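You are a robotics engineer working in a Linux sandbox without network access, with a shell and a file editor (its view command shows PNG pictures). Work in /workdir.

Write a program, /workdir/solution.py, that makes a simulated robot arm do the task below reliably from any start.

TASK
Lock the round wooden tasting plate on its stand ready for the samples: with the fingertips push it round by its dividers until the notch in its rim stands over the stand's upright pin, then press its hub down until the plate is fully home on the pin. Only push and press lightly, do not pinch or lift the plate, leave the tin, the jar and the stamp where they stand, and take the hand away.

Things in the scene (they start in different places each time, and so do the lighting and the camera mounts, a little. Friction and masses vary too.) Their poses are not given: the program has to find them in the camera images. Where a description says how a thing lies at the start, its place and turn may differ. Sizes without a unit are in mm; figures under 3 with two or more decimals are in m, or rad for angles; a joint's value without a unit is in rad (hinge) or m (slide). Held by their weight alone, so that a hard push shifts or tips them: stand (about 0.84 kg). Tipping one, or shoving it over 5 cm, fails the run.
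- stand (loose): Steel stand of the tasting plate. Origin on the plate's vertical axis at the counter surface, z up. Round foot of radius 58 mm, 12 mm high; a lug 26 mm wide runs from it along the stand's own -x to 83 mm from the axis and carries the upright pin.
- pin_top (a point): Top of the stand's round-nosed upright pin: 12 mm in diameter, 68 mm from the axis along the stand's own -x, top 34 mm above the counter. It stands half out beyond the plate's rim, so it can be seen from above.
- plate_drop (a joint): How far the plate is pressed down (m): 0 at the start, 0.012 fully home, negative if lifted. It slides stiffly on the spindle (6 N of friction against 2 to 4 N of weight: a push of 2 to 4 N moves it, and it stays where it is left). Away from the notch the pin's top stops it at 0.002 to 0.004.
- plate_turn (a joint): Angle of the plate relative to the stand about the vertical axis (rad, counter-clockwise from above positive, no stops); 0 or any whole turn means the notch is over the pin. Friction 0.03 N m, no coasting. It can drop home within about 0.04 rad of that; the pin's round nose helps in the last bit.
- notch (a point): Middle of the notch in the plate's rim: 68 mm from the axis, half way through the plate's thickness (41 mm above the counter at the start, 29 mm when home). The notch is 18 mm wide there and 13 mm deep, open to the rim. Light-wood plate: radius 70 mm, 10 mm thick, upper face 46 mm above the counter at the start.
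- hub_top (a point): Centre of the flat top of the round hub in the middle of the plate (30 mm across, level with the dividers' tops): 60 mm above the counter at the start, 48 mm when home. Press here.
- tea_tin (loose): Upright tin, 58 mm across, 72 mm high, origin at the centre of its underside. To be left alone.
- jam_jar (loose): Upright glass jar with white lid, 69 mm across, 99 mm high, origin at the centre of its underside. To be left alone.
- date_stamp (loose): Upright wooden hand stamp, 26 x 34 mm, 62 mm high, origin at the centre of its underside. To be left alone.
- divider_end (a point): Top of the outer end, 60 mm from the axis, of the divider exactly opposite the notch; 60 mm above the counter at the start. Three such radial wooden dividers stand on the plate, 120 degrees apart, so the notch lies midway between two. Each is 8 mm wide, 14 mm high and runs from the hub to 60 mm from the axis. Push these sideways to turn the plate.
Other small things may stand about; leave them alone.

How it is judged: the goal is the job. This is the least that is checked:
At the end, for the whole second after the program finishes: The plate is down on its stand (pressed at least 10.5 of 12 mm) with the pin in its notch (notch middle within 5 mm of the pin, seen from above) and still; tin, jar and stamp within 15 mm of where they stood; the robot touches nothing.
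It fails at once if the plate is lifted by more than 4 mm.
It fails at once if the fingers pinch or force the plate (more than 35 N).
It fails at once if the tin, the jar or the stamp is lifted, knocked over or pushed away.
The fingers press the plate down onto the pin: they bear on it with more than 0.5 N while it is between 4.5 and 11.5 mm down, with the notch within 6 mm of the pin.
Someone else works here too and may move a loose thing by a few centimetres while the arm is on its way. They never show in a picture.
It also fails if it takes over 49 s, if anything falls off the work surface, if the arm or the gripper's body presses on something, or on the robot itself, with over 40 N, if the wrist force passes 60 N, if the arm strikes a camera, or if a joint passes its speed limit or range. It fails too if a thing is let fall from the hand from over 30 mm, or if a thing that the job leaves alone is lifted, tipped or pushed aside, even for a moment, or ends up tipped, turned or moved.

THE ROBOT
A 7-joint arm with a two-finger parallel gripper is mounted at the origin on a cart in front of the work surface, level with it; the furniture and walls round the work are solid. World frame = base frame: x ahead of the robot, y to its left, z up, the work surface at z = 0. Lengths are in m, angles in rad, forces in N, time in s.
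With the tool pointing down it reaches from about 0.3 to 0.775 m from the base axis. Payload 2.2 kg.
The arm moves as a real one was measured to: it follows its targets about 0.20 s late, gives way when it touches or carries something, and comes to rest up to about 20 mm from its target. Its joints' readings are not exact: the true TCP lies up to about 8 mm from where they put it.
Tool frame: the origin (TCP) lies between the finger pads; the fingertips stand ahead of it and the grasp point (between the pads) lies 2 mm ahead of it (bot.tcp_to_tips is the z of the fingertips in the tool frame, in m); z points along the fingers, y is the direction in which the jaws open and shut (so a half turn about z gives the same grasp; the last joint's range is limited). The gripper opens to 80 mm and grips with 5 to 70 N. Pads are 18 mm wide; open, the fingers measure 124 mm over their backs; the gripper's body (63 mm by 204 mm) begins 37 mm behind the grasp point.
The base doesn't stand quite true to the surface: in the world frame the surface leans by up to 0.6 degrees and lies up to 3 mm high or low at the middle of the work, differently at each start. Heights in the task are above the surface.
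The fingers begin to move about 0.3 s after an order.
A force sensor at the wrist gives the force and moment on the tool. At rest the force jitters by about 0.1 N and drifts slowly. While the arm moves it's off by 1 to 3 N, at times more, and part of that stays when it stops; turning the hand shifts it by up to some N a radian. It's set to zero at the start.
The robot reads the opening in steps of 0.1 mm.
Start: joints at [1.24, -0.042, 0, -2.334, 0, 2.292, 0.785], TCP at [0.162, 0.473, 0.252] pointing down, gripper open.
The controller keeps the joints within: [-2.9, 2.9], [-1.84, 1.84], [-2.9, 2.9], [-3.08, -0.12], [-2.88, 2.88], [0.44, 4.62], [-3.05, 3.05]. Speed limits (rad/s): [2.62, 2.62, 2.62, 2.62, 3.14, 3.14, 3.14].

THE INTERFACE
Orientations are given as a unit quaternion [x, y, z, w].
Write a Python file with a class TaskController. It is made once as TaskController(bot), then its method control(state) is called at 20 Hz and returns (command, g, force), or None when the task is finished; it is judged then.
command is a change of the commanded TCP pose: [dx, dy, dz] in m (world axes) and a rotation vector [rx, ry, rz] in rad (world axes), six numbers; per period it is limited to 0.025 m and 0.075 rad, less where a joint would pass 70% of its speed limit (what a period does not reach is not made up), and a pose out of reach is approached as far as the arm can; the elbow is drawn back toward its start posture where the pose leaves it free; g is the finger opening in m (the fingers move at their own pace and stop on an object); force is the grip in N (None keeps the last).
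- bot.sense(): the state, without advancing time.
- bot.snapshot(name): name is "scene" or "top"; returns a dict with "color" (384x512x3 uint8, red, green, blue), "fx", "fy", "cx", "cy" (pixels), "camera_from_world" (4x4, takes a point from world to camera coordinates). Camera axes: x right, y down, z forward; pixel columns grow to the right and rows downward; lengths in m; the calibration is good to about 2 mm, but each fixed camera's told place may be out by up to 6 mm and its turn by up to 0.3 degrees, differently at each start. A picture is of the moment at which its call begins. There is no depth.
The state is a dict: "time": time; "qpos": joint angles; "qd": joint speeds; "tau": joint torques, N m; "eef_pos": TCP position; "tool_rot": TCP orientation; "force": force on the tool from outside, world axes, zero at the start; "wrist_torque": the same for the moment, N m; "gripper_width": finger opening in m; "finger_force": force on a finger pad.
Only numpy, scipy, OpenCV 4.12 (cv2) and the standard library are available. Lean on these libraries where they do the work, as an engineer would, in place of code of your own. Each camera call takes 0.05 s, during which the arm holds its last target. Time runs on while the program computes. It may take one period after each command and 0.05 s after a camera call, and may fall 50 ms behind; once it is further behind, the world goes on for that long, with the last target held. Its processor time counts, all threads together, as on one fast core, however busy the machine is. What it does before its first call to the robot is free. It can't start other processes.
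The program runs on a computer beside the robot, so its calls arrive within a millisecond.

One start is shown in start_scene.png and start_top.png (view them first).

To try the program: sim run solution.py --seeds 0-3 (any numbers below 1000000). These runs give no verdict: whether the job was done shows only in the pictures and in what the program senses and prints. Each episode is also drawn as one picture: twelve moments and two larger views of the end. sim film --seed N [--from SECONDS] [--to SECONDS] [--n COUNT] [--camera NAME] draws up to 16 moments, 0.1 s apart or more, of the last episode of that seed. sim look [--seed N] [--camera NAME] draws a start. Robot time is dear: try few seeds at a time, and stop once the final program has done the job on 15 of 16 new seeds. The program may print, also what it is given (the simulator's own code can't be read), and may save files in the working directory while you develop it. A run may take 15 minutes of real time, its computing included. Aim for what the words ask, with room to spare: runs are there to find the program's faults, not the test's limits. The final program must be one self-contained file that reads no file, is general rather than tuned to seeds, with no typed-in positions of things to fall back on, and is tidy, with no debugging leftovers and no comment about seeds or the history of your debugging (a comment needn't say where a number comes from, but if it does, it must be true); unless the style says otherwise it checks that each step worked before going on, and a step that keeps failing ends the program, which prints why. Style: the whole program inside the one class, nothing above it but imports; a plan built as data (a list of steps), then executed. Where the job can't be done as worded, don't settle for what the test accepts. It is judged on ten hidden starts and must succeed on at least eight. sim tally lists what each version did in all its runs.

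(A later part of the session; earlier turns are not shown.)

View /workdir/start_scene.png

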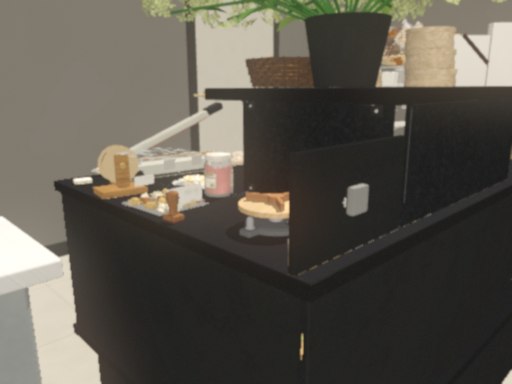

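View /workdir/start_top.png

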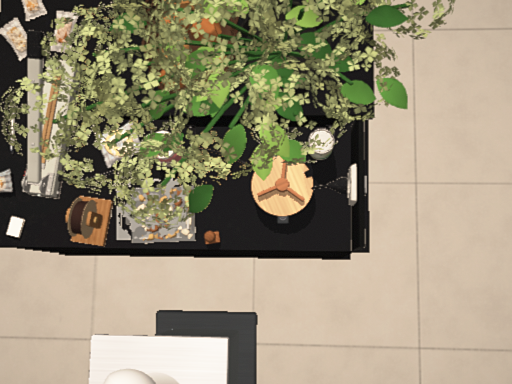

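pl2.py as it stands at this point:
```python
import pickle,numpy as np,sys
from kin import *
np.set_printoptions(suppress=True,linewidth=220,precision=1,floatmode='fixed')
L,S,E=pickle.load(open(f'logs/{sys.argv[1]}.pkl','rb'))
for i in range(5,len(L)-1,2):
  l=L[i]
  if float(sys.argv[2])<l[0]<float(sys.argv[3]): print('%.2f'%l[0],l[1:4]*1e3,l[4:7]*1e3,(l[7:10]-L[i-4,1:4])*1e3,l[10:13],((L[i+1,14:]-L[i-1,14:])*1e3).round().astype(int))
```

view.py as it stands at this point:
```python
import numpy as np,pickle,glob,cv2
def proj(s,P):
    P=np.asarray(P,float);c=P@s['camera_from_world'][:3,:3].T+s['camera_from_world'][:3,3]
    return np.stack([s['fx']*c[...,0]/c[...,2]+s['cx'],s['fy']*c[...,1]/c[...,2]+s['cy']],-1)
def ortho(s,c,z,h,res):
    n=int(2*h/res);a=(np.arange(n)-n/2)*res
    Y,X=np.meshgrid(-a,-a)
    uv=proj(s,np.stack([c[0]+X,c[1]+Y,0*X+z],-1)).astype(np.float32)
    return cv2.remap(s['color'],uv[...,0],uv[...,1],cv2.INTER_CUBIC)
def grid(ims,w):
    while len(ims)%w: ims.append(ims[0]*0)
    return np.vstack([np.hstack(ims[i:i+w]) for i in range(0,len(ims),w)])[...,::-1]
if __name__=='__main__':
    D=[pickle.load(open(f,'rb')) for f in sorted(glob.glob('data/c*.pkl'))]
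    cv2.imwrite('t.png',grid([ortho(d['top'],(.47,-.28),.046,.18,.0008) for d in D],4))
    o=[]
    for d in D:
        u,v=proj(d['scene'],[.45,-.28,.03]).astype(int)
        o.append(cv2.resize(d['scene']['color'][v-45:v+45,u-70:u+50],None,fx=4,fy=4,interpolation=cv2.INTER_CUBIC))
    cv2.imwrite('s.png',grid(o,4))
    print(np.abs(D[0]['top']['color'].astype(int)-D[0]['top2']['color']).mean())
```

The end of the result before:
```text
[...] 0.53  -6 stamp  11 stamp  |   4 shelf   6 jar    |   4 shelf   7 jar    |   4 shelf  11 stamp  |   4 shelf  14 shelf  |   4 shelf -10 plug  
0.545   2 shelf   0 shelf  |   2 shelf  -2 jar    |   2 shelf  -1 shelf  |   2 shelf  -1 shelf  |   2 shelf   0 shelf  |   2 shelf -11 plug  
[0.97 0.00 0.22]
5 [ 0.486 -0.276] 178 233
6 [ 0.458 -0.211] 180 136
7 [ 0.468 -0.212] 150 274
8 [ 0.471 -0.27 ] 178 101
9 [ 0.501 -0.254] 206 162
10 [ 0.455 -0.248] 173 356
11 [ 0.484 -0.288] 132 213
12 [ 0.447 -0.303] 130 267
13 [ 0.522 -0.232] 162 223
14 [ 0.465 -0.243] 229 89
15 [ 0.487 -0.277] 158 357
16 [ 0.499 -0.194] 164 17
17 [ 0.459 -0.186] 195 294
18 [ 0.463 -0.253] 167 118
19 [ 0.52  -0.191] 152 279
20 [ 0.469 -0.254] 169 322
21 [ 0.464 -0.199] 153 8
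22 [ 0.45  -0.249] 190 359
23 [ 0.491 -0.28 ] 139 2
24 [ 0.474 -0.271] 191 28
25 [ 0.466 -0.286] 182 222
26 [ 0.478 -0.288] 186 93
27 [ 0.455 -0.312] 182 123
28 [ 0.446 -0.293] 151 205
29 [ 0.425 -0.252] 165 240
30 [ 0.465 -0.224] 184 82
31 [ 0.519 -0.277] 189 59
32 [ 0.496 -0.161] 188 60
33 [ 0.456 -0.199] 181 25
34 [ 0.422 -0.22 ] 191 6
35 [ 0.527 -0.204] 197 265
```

```bash
cd /workdir; cat solution.py hook.py > dev.py && sim run dev.py --seeds 35,27,32,31
```

```text
seed 35: ran (31.7 s)
  peaks (forces smoothed over 0.04 s; joint_speed as a share of its limit): {'wrist_N': 12.17, 'joint_speed': 0.68}; upsets: ['stand was moved 22 mm at 2.4 s']
  printed:
      0.2 look [ 526.8 -203.9] pin 197.4 notch 265.0 err -1.181
      3.9 look [ 530.2 -226. ] pin 197.3 notch 264.8 err -1.178
      8.9 touch 62.3 dip 0.0 [-0.2 -0.   0.   0.2  1.9  2.1  1.9  0.5 -0.7]
      push -1.0 [204.8 142.6]
      9.9-14.5 z -12.5..-2.7 end -8.9  Fmax [2.7 1.3 2.9]
      16.3 look [ 530.1 -226. ] pin 197.3 notch 199.6 err -0.041
      innov 2.01 stop-short 0.20 [ 1.3  1.5  8.  14.8]
    turn: the notch is still -2.4 degrees from the pin
      push -1.0 [139.6 137.3]
      17.9-21.1 z -14.0..-9.6 end -10.0  Fmax [0.7 2.2 0.5]
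      22.9 look [ 530.1 -226. ] pin 197.3 notch 196.7 err 0.010
      innov 0.31 stop-short -0.02 [ 2.1  1.   8.  14.8]
      28.4 press drop 13.4 F 10.9
      30.4 look [ 531.1 -226. ] pin 197.3 notch 196.6 err 0.013
    Done: the plate is home on the pin.
    log cfd7f3aa
seed 27: ran (5.75 s)
  peaks (forces smoothed over 0.04 s; joint_speed as a share of its limit): {'wrist_N': 0.9, 'joint_speed': 0.39}; upsets: ['stand was moved 32 mm at 2.6 s']
  printed:
      0.2 look [ 455.2 -312.3] pin 182.4 notch 122.9 err 1.038
    Stopped: 'approach' keeps failing: the pin cannot be seen
    log 9e15cb20
seed 32: stopped at 18.80 s: the program stopped with an error, or used up its computing time (18.8 s)
  peaks (forces smoothed over 0.04 s; joint_speed as a share of its limit): {'wrist_N': 18.23, 'joint_speed': 0.68}
  printed:
    Traceback (most recent call last):
      File "/workdir/dev.py", line 605, in control
        r=super().control(st)
      File "/workdir/dev.py", line 82, in control
        next(self.running)
        ~~~~^^^^^^^^^^^^^^
      File "/workdir/dev.py", line 96, in execute
        fault = yield from step["action"]()
                ^^^^^^^^^^^^^^^^^^^^^^^^^^^
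      File "/workdir/dev.py", line 159, in turn_plate
        for _ in self.push(sense, start, goal, wide):
                 ~~~~~~~~~^^^^^^^^^^^^^^^^^^^^^^^^^^
      File "/workdir/dev.py", line 636, in push
        L=np.array(s.log[k+17:-14]);e=(L[:,9]-s.hub_top-s.tip_reach(s.rotation))*1e3
                                       ~^^^^^
    IndexError: too many indices for array: array is 1-dimensional, but 2 were indexed
      0.2 look [ 496.1 -161. ] pin 188.3 notch 60.2 err 2.236
      3.9 look [ 496.1 -161. ] pin 188.4 notch 60.2 err 2.236
      8.3 touch 63.8 dip 0.0 [ 0.   0.3  0.1  0.1  1.6  2.3  2.9  2.3 -0.9]
      push 1.0 [240.2 291.7]
      9.3-13.7 z -12.3..-8.1 end -9.1  Fmax [2.  1.2 1.1]
      15.5 look [ 496.5 -161.2] pin 188.6 notch 119.7 err 1.202
      innov 7.54 stop-short 0.18 [ 6.5  3.7  8.  14.8]
    turn: the notch is still 68.8 degrees from the pin
      push 1.0 [179.7 244.7]
seed 31: ran (42.25 s)
  peaks (forces smoothed over 0.04 s; joint_speed as a share of its limit): {'wrist_N': 10.95, 'joint_speed': 0.52}; upsets: ['stand was moved 18 mm at 4.4 s']
  printed:
      0.2 look [ 519.5 -277.3] pin 188.9 notch 58.8 err 2.272
      3.9 look [ 519.5 -277.4] pin 188.9 notch 58.8 err 2.271
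      6.5 moved? True 0.98 (19, 14)
      8.5 look [ 519.8 -259.1] pin 189.0 notch 58.0 err 2.287
      8.5 touch None dip -88.8 [-0.5  0.2  0.8  2.4  1.6  0.2  1.   1.1  0.7]
    touch: the stand was moved
      10.7 moved? False 0.99 (25, 16)
      13.0 touch 63.1 dip 0.0 [-0.1 -0.1 -0.2 -0.2  1.4  1.6  1.7 -1.2 -2.5]
      push 1.0 [238.  284.2]
      14.0 moved? False 0.99 (25, 16)
      14.0-18.2 z -15.9..-9.8 end -9.9  Fmax [2.5 1.7 3.3]
      20.1 look [ 521.3 -259.9] pin 189.8 notch 115.3 err 1.301
      innov 9.47 stop-short 1.21 [ 8.5  4.   8.  14.8]
    turn: the notch is still 74.6 degrees from the pin
      push 1.0 [175.3 246.4]
      21.7 moved? False 0.99 (25, 16)
      21.7-25.2 z -10.2..-7.3 end -9.5  Fmax [2.1 2.6 4.5]
      26.9 look [ 518.8 -264.1] pin 192.0 notch 170.5 err 0.376
      innov -4.13 stop-short 7.20 [ 6.5  8.1  8.  14.8]
    turn: the notch is still 21.5 degrees from the pin
      push 1.0 [230.5 252. ]
      28.4-32.0 z -12.8..-10.0 end -10.0  Fmax [0.9 1.7 0.9]
      33.8 look [ 518.7 -264.3] pin 192.2 notch 194.0 err -0.031
      innov 1.54 stop-short -0.20 [ 7.5  8.   7.7 14.8]
      39.0 press drop 13.3 F 10.6
      41.0 look [ 521.5 -265. ] pin 192.4 notch 193.9 err -0.026
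    Done: the plate is home on the pin.
    log 2ba9a9e4
seed 27 drawn, picture: /workdir/pics/film_53_27.png
seed 31 drawn, picture: /workdir/pics/film_53_31.png
seed 32 drawn, picture: /workdir/pics/film_53_32.png
seed 35 drawn, picture: /workdir/pics/film_53_35.png
4 run
```

View /workdir/pics/film_53_32.png

```bash
cd /workdir; python3 pl2.py 2ba9a9e4 13.9 17; echo; python3 pl2.py 2ba9a9e4 21.6 25.2;echo; python3 pl2.py cfd7f3aa 9.9 14; python3 -c "
from view import *
L,S,E=pickle.load(open('logs/9e15cb20.pkl','rb'));T=[s for t,n,s in S if n=='top']
cv2.imwrite('t.png',grid([ortho(s,(.42,-.3),.046,.15,.0005) for s in T[:2]],2))"
```

View /workdir/t.png

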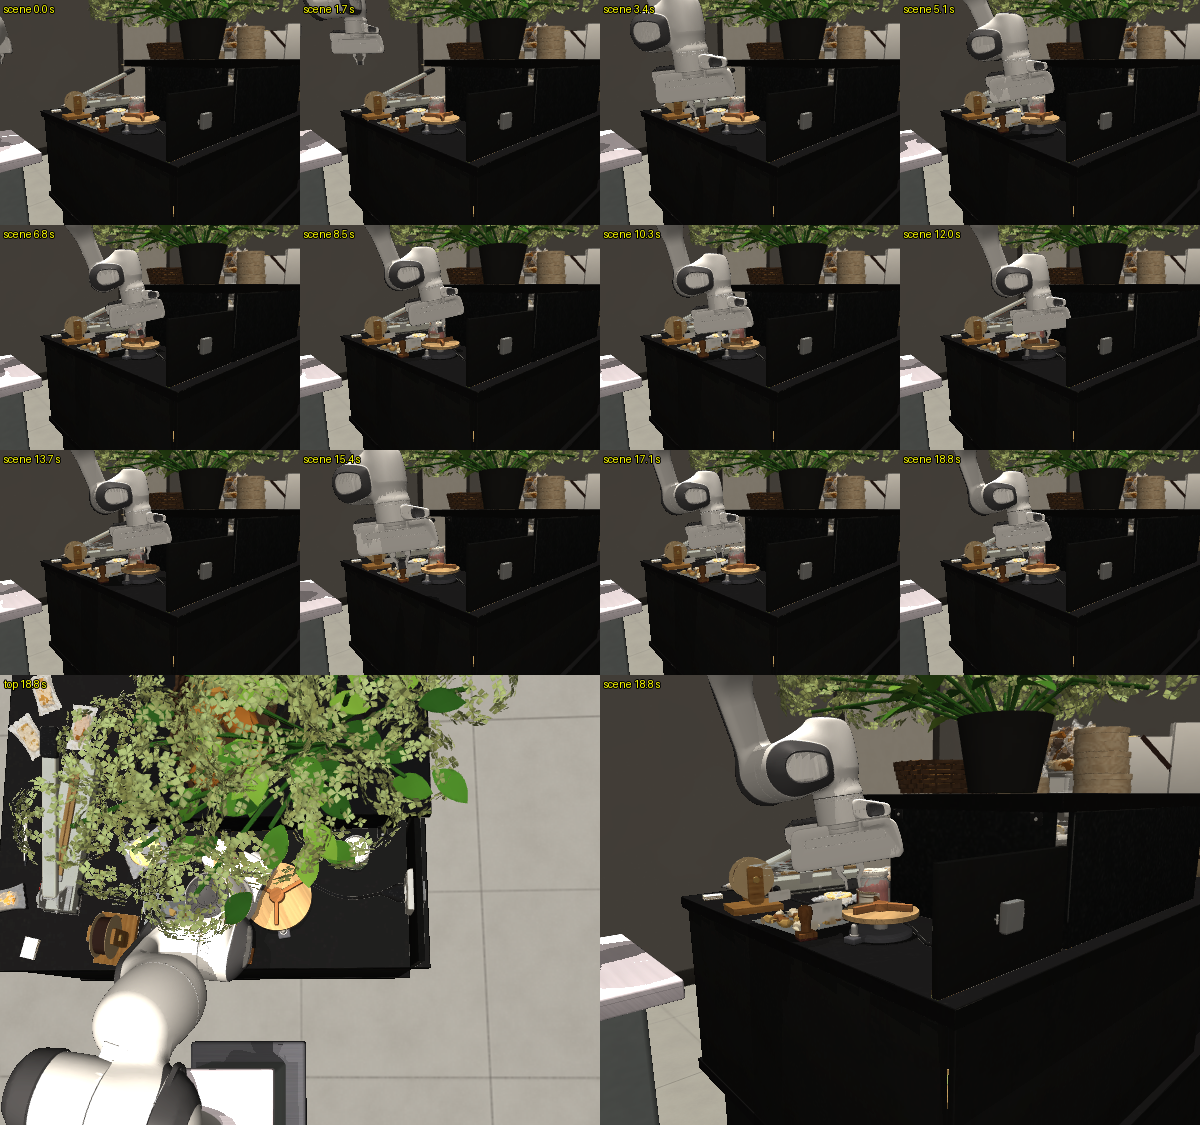

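```text
13.95 [ 465.9 -262.0   94.8] [-4.0 -4.9  3.8] [4.0 0.9 0.9] [-0.5  0.4  0.5] [ -3  17   0 -11 -10   0  34   0   0  -1  -1   1   0   0   0   0   0   0   0]
14.10 [ 465.9 -262.0   93.2] [-4.1 -4.9  3.2] [-0.7 -0.4  2.3] [-0.7  0.0  0.2] [-10   8   4  -9 -18   0  27   1   1  -6  -4   5   1   0   0   0   0   0   0]
14.20 [ 465.9 -262.0   89.2] [-3.6 -4.7  2.5] [-2.6 -1.1  2.2] [-0.7 -0.2  0.3] [ -5   0   1  -3 -16   0  11   2  -1  -6   0  -1   3   0   0   0   0   0   0]
14.30 [ 465.9 -262.0   83.8] [-2.8 -4.4  1.6] [-4.2 -1.4  2.9] [-0.7 -0.1  0.8] [ -1  -2   0  -2 -26   0  16   2  -1  -6   0   0   0   2   0   0   0   0   0]
14.40 [ 465.9 -262.0   77.8] [-1.8 -4.3  0.2] [-4.6  0.1  5.1] [-0.7  0.6  0.3] [  0  -9  -1   0 -29   0  21   1   0  -8   0   0   0   0   0   0   0   0   0]
14.50 [ 465.9 -262.0   72.4] [-0.6 -4.6 -1.6] [-5.6  1.5  6.8] [-1.3  0.2  0.5] [  0 -13  -5   1 -33   0  23   1   0  -7   0   0   0   0   0   0   0   0   0]
14.60 [ 465.9 -262.0   68.4] [ 0.9 -5.0 -3.7] [-7.1  1.7  7.3] [-1.6  0.2  1.1] [  3 -19 -10   6 -35   0  22   2   0  -5   0   0   0   0   0   0   0   0   0]
14.70 [ 465.9 -262.0   66.8] [ 2.5 -5.3 -5.4] [-7.7  1.2  6.1] [-1.1  0.3 -0.2] [  5 -23 -11  10 -32   0  19   2   0  -2   0   0   0   0   0   0   0   0   0]
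14.80 [ 465.9 -262.0   66.8] [ 4.1 -5.5 -6.4] [-6.8  1.0  3.7] [-1.2  0.0 -1.4] [  4 -24  -7  12 -26  -1  15   1   0  -1   0   0   0   0   0   0   0   0   0]
14.90 [ 466.2 -262.2   66.8] [ 5.3 -5.8 -6.6] [-4.9  1.3  0.4] [-1.4  0.4 -0.1] [  1 -21  -1  11 -18  -5   9   1  -1   0  -1   1  -1  -1   0   0   0   0   0]
15.00 [ 466.9 -263.5   66.8] [ 6.1 -6.0 -5.8] [-3.1  0.9 -3.0] [-0.7  0.4  0.6] [  0 -16   0  10 -12  -7   5   1  -2   1  -2   3  -1  -1   0   0   0   0   0]
15.10 [ 467.8 -265.9   66.8] [ 6.6 -6.1 -4.3] [-2.2 -0.2 -5.4] [-3.5  0.7  3.9] [  0 -10   2   9  -6 -11   0   0  -3   1   1  -1  -1  -2   0   0   0   0   0]
15.20 [ 469.0 -269.2   66.8] [ 7.0 -6.1 -2.5] [-1.6  0.0 -5.9] [-2.5  1.4  1.9] [ -1  -6   7   8  -1 -16   0   1  -5   1   1  -2  -1  -1   0   0   0   0   0]
15.30 [ 470.7 -273.4   66.8] [ 7.1 -6.2 -0.9] [-0.3  1.0 -5.1] [-0.7  0.6  1.0] [ -3  -7   9  10   0 -17   0   2  -5   1   0   0   0   0   0   0   0   0   0]
15.40 [ 472.9 -278.1   66.8] [ 7.0 -6.5  0.3] [ 0.8  1.3 -3.8] [-0.6  0.3 -0.1] [ -7  -9  10  11   0 -16   0   2  -5   1   0   0   0   0   0   0   0   0   0]
15.50 [ 475.7 -282.5   66.8] [ 6.8 -6.7  1.2] [ 0.9  1.1 -2.4] [ 0.5  0.1 -0.0] [-10 -10  10  12   0 -13  -5   3  -3   1  -1   1   1   0   0   0   0   0   0]
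15.60 [ 478.8 -286.5   66.8] [ 6.7 -6.8  1.6] [ 0.2  0.5 -1.1] [-0.5  0.7 -0.0] [ -9 -11   8  13   0 -12 -10   4  -3   0  -1   1   1   0   0   0   0   0   0]
15.70 [ 482.0 -290.3   66.8] [ 6.7 -6.6  1.7] [-0.6 -0.1 -0.2] [-1.0 -0.2  1.1] [ -6 -13   7  14   0 -11 -11   3  -4   0   0   1   0   0   0   0   0   0   0]
15.80 [ 485.4 -294.0   66.8] [ 6.9 -6.5  1.7] [-1.0  0.0  0.2] [-0.9 -0.4  0.9] [ -2 -13   6  14   0 -11 -10   4  -3   0   0   0   0   0   0   0   0   0   0]
15.90 [ 489.1 -297.3   66.8] [ 7.1 -6.6  1.7] [-1.1  1.3 -0.0] [-2.0  0.3  0.5] [  0 -13   5  14   0 -10  -8   4  -3   0   0   0   0   0   0   0   0   0   0]
16.00 [ 493.0 -300.1   66.8] [ 7.2 -7.0  1.7] [-1.1  2.5 -0.0] [-1.6  1.6  0.4] [  0 -13   5  15   0 -11  -8   4  -3   0   0   0   0   0   0   0   0   0   0]
16.10 [ 496.3 -302.1   66.8] [ 7.5 -7.5  1.7] [-1.6  3.1 -0.2] [-1.6  1.3  0.1] [  0 -14   4  15   0 -11  -9   3  -2   0   0   0   0   0   0   0   0   0   0]
16.20 [ 498.9 -303.5   66.8] [ 7.9 -8.1  1.9] [-2.4  2.8 -0.5] [-1.3  1.1  0.5] [  0 -13   4  15   0 -10  -8   3  -2   0   0   0   0   0   0   0   0   0   0]
16.30 [ 501.1 -304.4   66.8] [ 8.3 -8.4  2.1] [-2.7  1.5 -0.8] [-1.9  0.9  0.5] [  0 -12   3  14   0  -9  -7   2  -1   0   0   0   0   0   0   0   0   0   0]
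16.40 [ 502.9 -305.1   66.8] [ 8.8 -8.4  2.3] [-2.6 -0.1 -0.9] [-1.9  1.1  0.1] [  0 -11   3  12   0  -7  -6   2   0   0   0   0   0   0   0   0   0   0   0]
16.50 [ 504.3 -305.6   66.8] [ 9.3 -8.1  2.6] [-2.3 -1.3 -0.9] [-1.5  0.4  0.1] [ 0 -9  3 10  0 -6 -5  2  0  0  0  0  0  0  0  0  0  0  0]
16.60 [ 505.4 -306.0   66.8] [ 9.6 -7.7  2.9] [-1.9 -2.0 -0.9] [-1.4  0.7  0.2] [ 1 -8  3  8  0 -5 -3  1  0  0  0  0  0  0  0  0  0  0  0]
16.70 [ 506.3 -306.3   66.8] [ 9.9 -7.2  3.1] [-1.3 -2.1 -0.9] [-1.2  0.4 -0.1] [ 2 -6  2  6  0 -5 -2  1  0  0  0  0  0  0  0  0  0  0  0]
16.80 [ 507.1 -306.5   66.8] [10.0 -6.8  3.4] [-0.6 -1.7 -0.8] [-1.6  0.2 -0.1] [ 2 -4  2  5  0 -4 -1  1  0  0  0  0  0  0  0  0  0  0  0]
16.90 [ 507.7 -306.6   66.8] [10.0 -6.5  3.6] [-0.0 -1.1 -0.8] [-2.1  0.3 -0.1] [ 2 -3  2  4  0 -4  0  1  0  0  0  0  0  0  0  0  0  0  0]

21.70 [ 477.4 -223.4   94.5] [ 5.8 -6.3 -5.3] [-2.2  2.0  0.7] [-1.3  0.4  0.5] [  1 -21  -4  13 -14  -9   4   1   0  -1   0   0   1   0   0   0   0   0   0]
21.85 [ 477.4 -223.4   91.9] [ 6.0 -6.3 -4.7] [-0.9 -0.5 -2.4] [-0.6 -0.0 -0.0] [  0 -10  -2   6  -6  -3   1   1   0  -2   0   0   2   1   0   0   0   0   0]
21.95 [ 477.4 -223.4   87.7] [ 6.1 -6.1 -3.8] [-0.2 -1.1 -3.4] [-1.1 -0.3 -0.1] [ 0 -8  0  4 -9 -2  4  1  1 -3  0  0  3  1  0  0  0  0  0]
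22.05 [ 477.4 -223.4   82.6] [ 6.0 -5.9 -3.1] [ 0.5 -1.2 -2.0] [-1.2  0.1  0.3] [  0  -8  -1   3 -13   0   8   0   0  -5   0   0   0   0   0   0   0   0   0]
22.15 [ 477.4 -223.4   77.5] [ 5.8 -5.6 -3.1] [ 0.8 -1.1  0.4] [-0.8  0.6  0.6] [  1  -9  -3   2 -17   0  11   0   0  -5   0   0   0   0   0   0   0   0   0]
22.25 [ 477.4 -223.4   73.2] [ 5.7 -5.4 -3.6] [ 0.6 -1.2  2.3] [-1.2  0.4  0.5] [  4 -11  -7   3 -20   0  13   0   0  -4   0   0   0   0   0   0   0   0   0]
22.35 [ 477.4 -223.4   70.7] [ 5.6 -5.1 -4.3] [ 0.0 -1.1  3.0] [-1.1  0.9 -0.3] [  6 -13  -9   4 -20   0  13   0   0  -2   0   0   0   0   0   0   0   0   0]
22.45 [ 477.4 -223.4   70.3] [ 5.7 -4.9 -4.8] [-0.3 -0.7  2.4] [-0.9 -0.4  0.2] [  6 -13  -8   5 -18   0  11   0   0   0   0   0   0   0   0   0   0   0   0]
22.55 [ 477.4 -223.4   70.3] [ 5.7 -4.9 -5.0] [-0.2  0.1  0.9] [-1.2  0.6  0.0] [  2 -12  -4   4 -13  -2   8   0  -1   0   0   1   0   0   0   0   0   0   0]
22.65 [ 477.2 -224.4   70.3] [ 5.7 -5.0 -4.6] [ 0.2  0.6 -1.2] [-1.2  0.5  0.1] [ 0 -9  0  3 -8 -4  4 -1 -3  1 -1  2 -1  0  0  0  0  0  0]
22.75 [ 476.3 -226.1   70.3] [ 5.6 -5.2 -3.9] [ 0.6  0.5 -2.5] [-0.7  0.6  0.1] [ 0 -6  0  3 -4 -4  0 -3 -4  1 -2  2 -1  0  0  0  0  0  0]
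22.85 [ 474.6 -228.6   70.3] [ 5.4 -5.3 -2.9] [ 1.0  0.4 -3.3] [-0.9  0.6  0.2] [ 0 -3  0  3 -2 -5  0 -3 -3  1  1 -1 -1 -1  0  0  0  0  0]
22.95 [ 472.5 -232.0   70.3] [ 5.0 -5.4 -1.9] [ 1.8  0.2 -3.5] [-0.4  0.3  0.1] [-3  0  0  2 -1 -4  0 -3 -3  1  1 -1  0 -1  0  0  0  0  0]
23.05 [ 470.1 -236.4   70.3] [ 4.5 -5.3 -0.8] [ 2.0 -0.3 -3.7] [-0.6  0.0  1.1] [-8  0  1  0  0 -3  0 -3 -4  1  1 -1  1 -2  0  0  0  0  0]
23.15 [ 468.1 -241.2   70.0] [ 4.1 -5.1  0.3] [ 2.0 -1.2 -3.4] [-0.8  0.4 -0.5] [-12   0   4   0   0  -3  -5  -1  -5   0   1  -1   2  -1   0   0   0   0   0]
23.25 [ 466.6 -246.1   69.3] [ 3.7 -4.6  1.1] [ 2.2 -2.0 -2.4] [-1.0  0.4  0.1] [-15  -1   5   0   0  -3  -8  -1  -6   1   0   0   0   1   0   0   0   0   0]
23.35 [ 465.6 -251.0   68.7] [ 3.3 -4.0  1.5] [ 1.9 -2.6 -1.1] [-1.1  0.4  0.4] [-16  -3   4   0   0  -1 -10  -1  -4   0   0   0   0   0   0   0   0   0   0]
23.45 [ 464.5 -255.9   68.0] [ 3.1 -3.3  1.6] [ 1.0 -2.7 -0.1] [-0.4  0.5 -0.1] [-14  -3   3   0   0   0 -11  -1  -4  -1   0   0   0   0   0   0   0   0   0]
23.55 [ 463.9 -260.9   67.3] [ 3.1 -2.8  1.4] [ 0.1 -1.4  0.8] [-0.1  0.9  0.5] [-11  -4   3   0   0   0 -10  -1  -5  -1   0   0  -1   0   0   0   0   0   0]
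23.65 [ 463.9 -265.9   66.8] [ 3.2 -2.7  1.0] [0.1 0.6 1.6] [0.0 1.4 0.6] [ -7  -4   1   2   0  -1 -10   0  -5  -1   0   0  -2  -1   0   0   0   0   0]
23.75 [ 464.3 -270.8   66.8] [ 3.2 -2.9  0.4] [0.1 2.0 2.1] [0.2 1.6 1.2] [ -5  -5   0   6   0  -3 -10   0  -6  -1   0   0  -2  -1   0   0   0   0   0]
23.85 [ 465.3 -275.8   66.8] [ 3.1 -3.4 -0.2] [0.3 2.7 2.4] [-0.0  1.3  1.5] [ -4  -6   0   8   0  -5 -11   1  -5  -1   0   0  -1  -1   0   0   0   0   0]
23.95 [ 466.7 -280.4   66.8] [ 3.1 -3.9 -0.9] [0.3 2.8 2.2] [0.2 1.4 2.0] [ -3  -7   0  10   0  -7 -12   1  -5  -1   0   0   0   0   0   0   0   0   0]
24.05 [ 468.2 -284.0   66.8] [ 3.1 -4.3 -1.5] [0.2 2.6 2.1] [0.2 1.7 3.4] [ -2  -8   0  11   0  -7 -12   2  -3  -1   0   1   0   0   0   0   0   0   0]
24.15 [ 469.5 -286.8   66.8] [ 3.1 -4.7 -2.1] [0.0 2.2 2.0] [0.2 2.3 3.7] [ -1  -8   0  11   0  -6 -11   2  -2  -1   0   1   0   0   0   0   0   0   0]
24.25 [ 470.7 -288.9   66.8] [ 3.0 -5.0 -2.6] [-0.0  1.7  1.7] [0.1 1.6 3.3] [ 0 -9  0 10  0 -5 -9  1 -2 -1  0  1  0  0  0  0  0  0  0]
24.35 [ 471.8 -290.6   66.8] [ 3.0 -5.2 -3.0] [0.0 1.4 1.1] [-0.3  1.3  3.7] [ 0 -8  0  9  0 -4 -8  1 -1  0  0  1  0  0  0  0  0  0  0]
24.45 [ 467.2 -281.7   66.8] [ 2.9 -5.4 -3.2] [0.1 1.5 0.5] [-1.2  3.0  5.0] [ 0 -7  0  7  0 -3 -6 -7  9  5 -1  0 -3 10  0  0  0  0  0]
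24.55 [ 467.2 -281.7   66.8] [ 2.9 -5.7 -3.3] [0.1 1.7 0.3] [-0.8  1.3  5.5] [-1 -2  1  2  0 -1 -2  0  0  0  0  0  0  0  0  0  0  0  0]
24.65 [ 467.2 -281.6   68.0] [ 2.2 -5.0 -3.5] [ 4.7 -6.3  0.6] [-0.9  0.1  3.4] [-1  0  1 -1  0  0  0  1  4  6  0  1  2 -5  0  0  0  0  0]
24.75 [ 466.9 -280.9   75.7] [ 1.4 -3.9 -3.7] [ 4.5 -6.2  0.6] [-0.0 -0.3  2.5] [-1  0  1 -1  0  0  0 -3  2  9 -2  4 -4 -1  0  0  0  0  0]
24.85 [ 466.5 -279.9   86.0] [ 0.4 -2.7 -3.5] [ 4.2 -5.2  0.1] [-1.0 -0.5 -0.2] [-7  0 10 -6  0 -8  0 -1  2 10  0  0  0  0  0  0  0  0  0]
24.95 [ 466.3 -279.1   93.6] [ 0.1 -2.4 -2.8] [ 3.5 -3.0 -4.9] [-1.3 -0.5 -0.3] [-17   0  23 -10   7 -12  -3  -1   1   6   0   0   0   0   0   0   0   0   0]
25.05 [ 466.2 -279.0   94.8] [-0.8 -2.1 -0.6] [ 4.0 -0.9 -8.7] [-0.9 -0.5 -1.1] [-22   4  28 -10  17 -11 -10  -1   0   2   0   0   0   0   0   0   0   0   0]
25.15 [ 466.2 -279.0   94.8] [-1.7 -2.1  1.5] [ 4.1 -0.4 -8.3] [-0.9 -0.6 -0.4] [-19  10  22  -9  16  -6 -10  -2   0   2   0   0   0   0   0   0   0   0   0]

10.05 [ 520.7 -279.2   91.4] [-0.8 -5.4 -2.1] [1.2 1.0 1.1] [-0.2  0.6  0.0] [ 17   7  -3   6  -4 -22  66  -1   3 -10  -2   5   0  -4   0   0   0   0   0]
10.15 [ 520.7 -279.2   87.2] [-1.3 -6.1 -2.7] [2.6 3.4 2.1] [-1.2  0.1  0.9] [  8   1   0   3 -19 -14  45  -1   0  -6   0   1   0  -1   0   0   0   0   0]
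10.25 [ 520.7 -279.2   82.1] [-1.8 -7.1 -3.7] [2.0 4.8 3.3] [-1.7 -0.0  0.8] [  2  -3  -1   0 -28  -9  30   0  -1  -6  -1   1   0   0   0   0   0   0   0]
10.35 [ 520.7 -279.2   77.0] [-1.9 -8.2 -4.8] [0.0 5.1 3.9] [-1.8 -0.2  1.0] [  0  -9  -3   0 -30  -3  23   0  -1  -6  -1   1   0   0   0   0   0   0   0]
10.45 [ 520.7 -279.2   72.7] [-1.5 -9.3 -5.8] [-2.3  5.3  3.2] [-2.4  0.6  0.4] [  0 -15  -4   3 -31  -2  19   1  -1  -4  -1   1   0   0   0   0   0   0   0]
10.55 [ 520.7 -279.2   70.2] [ -0.8 -10.5  -6.2] [-3.6  5.2  1.7] [-2.4  0.6 -0.2] [ -1 -19  -2   7 -29  -3  15   1  -1  -2  -1   1   0   0   0   0   0   0   0]
10.65 [ 520.7 -279.2   69.8] [  0.1 -11.6  -6.1] [-3.9  4.7 -0.1] [-1.7  0.9 -0.6] [ -3 -20   0  10 -25  -4  10   1  -1   0  -1   1   0   0   0   0   0   0   0]
10.75 [ 520.7 -279.2   69.8] [  0.9 -12.3  -5.3] [-3.7  3.0 -2.6] [-1.7  0.9 -0.3] [ -4 -17   1  10 -18  -5   5   0   0   1  -1   1   0   0   0   0   0   0   0]
10.85 [ 520.0 -278.4   69.8] [  1.6 -12.6  -3.7] [-3.1  1.0 -5.3] [-1.9  0.2 -0.3] [ -8 -14   8   9 -13  -8   1  -2   2   2  -1   2  -2   0   0   0   0   0   0]
10.95 [ 518.3 -277.4   69.8] [  2.1 -12.6  -1.9] [-2.1 -0.3 -6.0] [-1.3  0.8 -0.7] [-12 -10  14   5 -11 -10   1  -3  -1   5  -1   1  -2   3   0   0   0   0   0]
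11.05 [ 515.6 -276.0   69.8] [  2.4 -12.4  -0.3] [-1.0 -1.1 -4.9] [-1.4  0.4 -0.4] [-15  -5  17   0 -11 -11   2  -4  -1   2   0  -1   0   1   0   0   0   0   0]
11.15 [ 512.0 -274.2   69.8] [  2.3 -11.9   0.6] [ 1.0 -2.8 -2.1] [-1.2  1.1 -0.9] [-16  -1  18   0 -11 -10   3  -5   2   0   0   0   0   0   0   0   0   0   0]
11.25 [ 507.7 -271.6   69.8] [  1.6 -10.8   0.4] [ 3.5 -6.0  1.7] [-1.5  0.7  0.4] [-19   0  17  -4 -12  -7   5  -5   5  -1   0   1   0   0   0   0   0   0   0]
11.35 [ 503.5 -268.6   69.8] [ 0.7 -9.0 -0.6] [ 4.6 -8.7  3.7] [-1.2  0.4  1.0] [-20   0  14 -11 -15  -2   8  -5   5  -1  -1   1   0   0   0   0   0   0   0]
11.45 [ 499.7 -265.1   69.8] [-0.3 -6.9 -1.7] [ 4.6 -9.8  3.5] [-1.4  0.2 -0.3] [-18   0  12 -16 -19   0  13  -4   6  -1  -1   1   0   0   0   0   0   0   0]
11.55 [ 496.3 -261.4   69.8] [-1.0 -4.9 -2.4] [ 3.5 -8.9  1.9] [-2.1 -0.1 -0.8] [-16   0  11 -19 -21   0  17  -4   6   0  -1   1   0   0   0   0   0   0   0]
11.65 [ 492.9 -257.7   69.8] [-1.5 -3.4 -2.6] [ 2.5 -6.6  0.1] [-1.9  0.5 -0.4] [-13   0  11 -19 -20   0  19  -3   5   0  -1   1   0   0   0   0   0   0   0]
11.75 [ 489.9 -253.8   69.8] [-1.8 -2.4 -2.3] [ 2.1 -4.2 -1.1] [-2.5 -0.1  0.0] [-12   0  12 -16 -19   0  18  -3   5   0  -1   1   0   0   0   0   0   0   0]
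11.85 [ 487.2 -249.5   69.7] [-2.3 -1.9 -1.9] [ 2.8 -2.3 -1.3] [-0.2  0.2 -0.7] [-12   0  13 -15 -17   0  16  -3   5   0   0   1   0   0   0   0   0   0   0]
11.95 [ 485.1 -245.0   69.0] [-2.9 -1.7 -1.6] [ 3.4 -0.7 -1.1] [-0.3 -0.6 -0.7] [-12   0  12 -14 -15   0  15  -2   5  -1  -1   1   0   0   0   0   0   0   0]
12.05 [ 483.4 -240.3   68.2] [-3.6 -1.8 -1.3] [ 3.4  0.3 -1.0] [-0.3 -0.1 -0.8] [-11   0  11 -14 -16   0  15  -2   6  -1  -1   2   0   0   0   0   0   0   0]
12.15 [ 482.2 -235.5   67.5] [-4.2 -2.1 -1.1] [ 2.8  0.9 -0.6] [-1.2  0.0 -0.2] [ -9   0   9 -14 -16   0  15  -1   6  -1  -1   2   0   0   0   0   0   0   0]
12.25 [ 481.4 -230.5   66.7] [-4.5 -2.5 -0.9] [ 1.7  1.4 -0.5] [-1.8 -0.7  0.0] [ -7   0   9 -13 -16  -3  16  -1   4  -1   0   0   0   0   0   0   0   0   0]
12.35 [ 481.2 -226.2   66.0] [-4.7 -3.0 -0.8] [ 0.7  2.2 -0.4] [-1.5 -0.7 -0.3] [ -4   0   8 -11 -15  -5  17   0   3   0   0   0   0   0   0   0   0   0   0]
12.45 [ 481.3 -222.8   66.0] [-4.6 -3.7 -0.7] [-0.2  2.9 -0.2] [-2.1 -0.5 -0.2] [ -2   0   8  -9 -13  -6  16   1   2   0   0   0   0   0   0   0   0   0   0]
12.55 [ 481.6 -220.1   66.0] [-4.4 -4.6 -0.7] [-1.0  3.3  0.3] [-1.3 -0.4  0.1] [ -2   0   7  -7 -10  -6  13   1   2   0   0   0   0   0   0   0   0   0   0]
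12.65 [ 481.9 -218.0   66.0] [-4.1 -5.5 -0.8] [-1.7  3.2  0.6] [-1.3 -0.7 -0.4] [-2  0  7 -4 -7 -6  9  1  1  0  0  0  0  0  0  0  0  0  0]
12.75 [ 482.2 -216.4   66.0] [-3.6 -6.2 -1.2] [-2.1  2.6  1.3] [-1.4 -0.3  0.0] [-3  0  6 -3 -6 -7  7  1  1  0  0  0  0  0  0  0  0  0  0]
12.85 [ 482.5 -215.1   66.0] [-3.1 -6.7 -1.7] [-2.6  1.5  2.0] [-1.6 -0.3  0.1] [-2  0  5 -2 -5 -6  5  1  1 -1  0  0  0  0  0  0  0  0  0]
12.95 [ 482.7 -214.0   66.0] [-2.5 -6.9 -2.4] [-2.9  0.4  2.5] [-1.3 -0.3 -0.3] [-2 -1  4 -1 -5 -6  5  1  1 -1  0  0  0  0  0  0  0  0  0]
13.05 [ 482.9 -213.2   66.0] [-1.8 -6.9 -3.2] [-3.0 -0.1  2.6] [-1.6 -0.6 -0.2] [-1 -3  4  0 -6 -5  4  1  1 -1  0  0  0  0  0  0  0  0  0]
13.15 [ 483.1 -212.5   66.0] [-1.2 -6.9 -3.9] [-2.9 -0.0  2.4] [-1.1 -0.4  0.5] [-1 -4  4  0 -6 -4  4  1  1 -1  0  0  0  0  0  0  0  0  0]
13.25 [ 483.3 -211.9   66.0] [-0.6 -7.0 -4.6] [-2.7  0.3  2.2] [-1.0 -0.4  0.7] [-2 -4  4  0 -5 -4  4  1  1 -1  0  0  0  0  0  0  0  0  0]
13.35 [ 483.5 -211.2   66.0] [ 0.0 -7.2 -5.2] [-2.6  0.7  2.0] [-1.2 -0.6  1.0] [-2 -4  4  0 -5 -3  3  1  1 -1  0  0  0  0  0  0  0  0  0]
13.45 [ 483.8 -210.5   66.0] [ 0.6 -7.4 -5.8] [-2.5  0.9  1.8] [-0.9 -0.8  1.2] [-2 -4  3  0 -5 -3  3  1  0 -1  0  0  0  0  0  0  0  0  0]
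13.55 [ 484.0 -209.9   66.0] [ 1.0 -7.6 -6.3] [-2.2  0.9  1.7] [-1.2 -0.6  1.9] [-1 -4  3  1 -4 -4  2  1  0 -1  0  0  0  0  0  0  0  0  0]
13.65 [ 484.2 -209.2   66.0] [ 1.5 -7.8 -6.8] [-1.9  0.9  1.6] [-1.6 -0.1  2.7] [-1 -4  3  1 -3 -4  2  1  0  0  0  0  0  0  0  0  0  0  0]
13.75 [ 481.7 -219.3   66.0] [ 1.8 -8.1 -7.2] [-1.6  1.0  1.4] [-1.7 -0.3  2.9] [ -1  -4   3   1  -3  -4   2  -3 -17   0   1  -1   2  -3   0   0   0   0   0]
13.85 [ 481.7 -219.3   66.0] [ 2.1 -8.3 -7.6] [-1.4  0.7  1.0] [-1.8  1.2  2.7] [-3 -5  1  3 -1 -4  0  0  0  0  0  0  0  0  0  0  0  0  0]
13.95 [ 481.7 -219.4   67.2] [ 2.2 -9.0 -7.7] [0.4 6.0 0.4] [-0.8  0.8 -0.5] [-11  -8   0   5   0  -3  -4   0   4   6  -1   1   0  -2   0   0   0   0   0]
```

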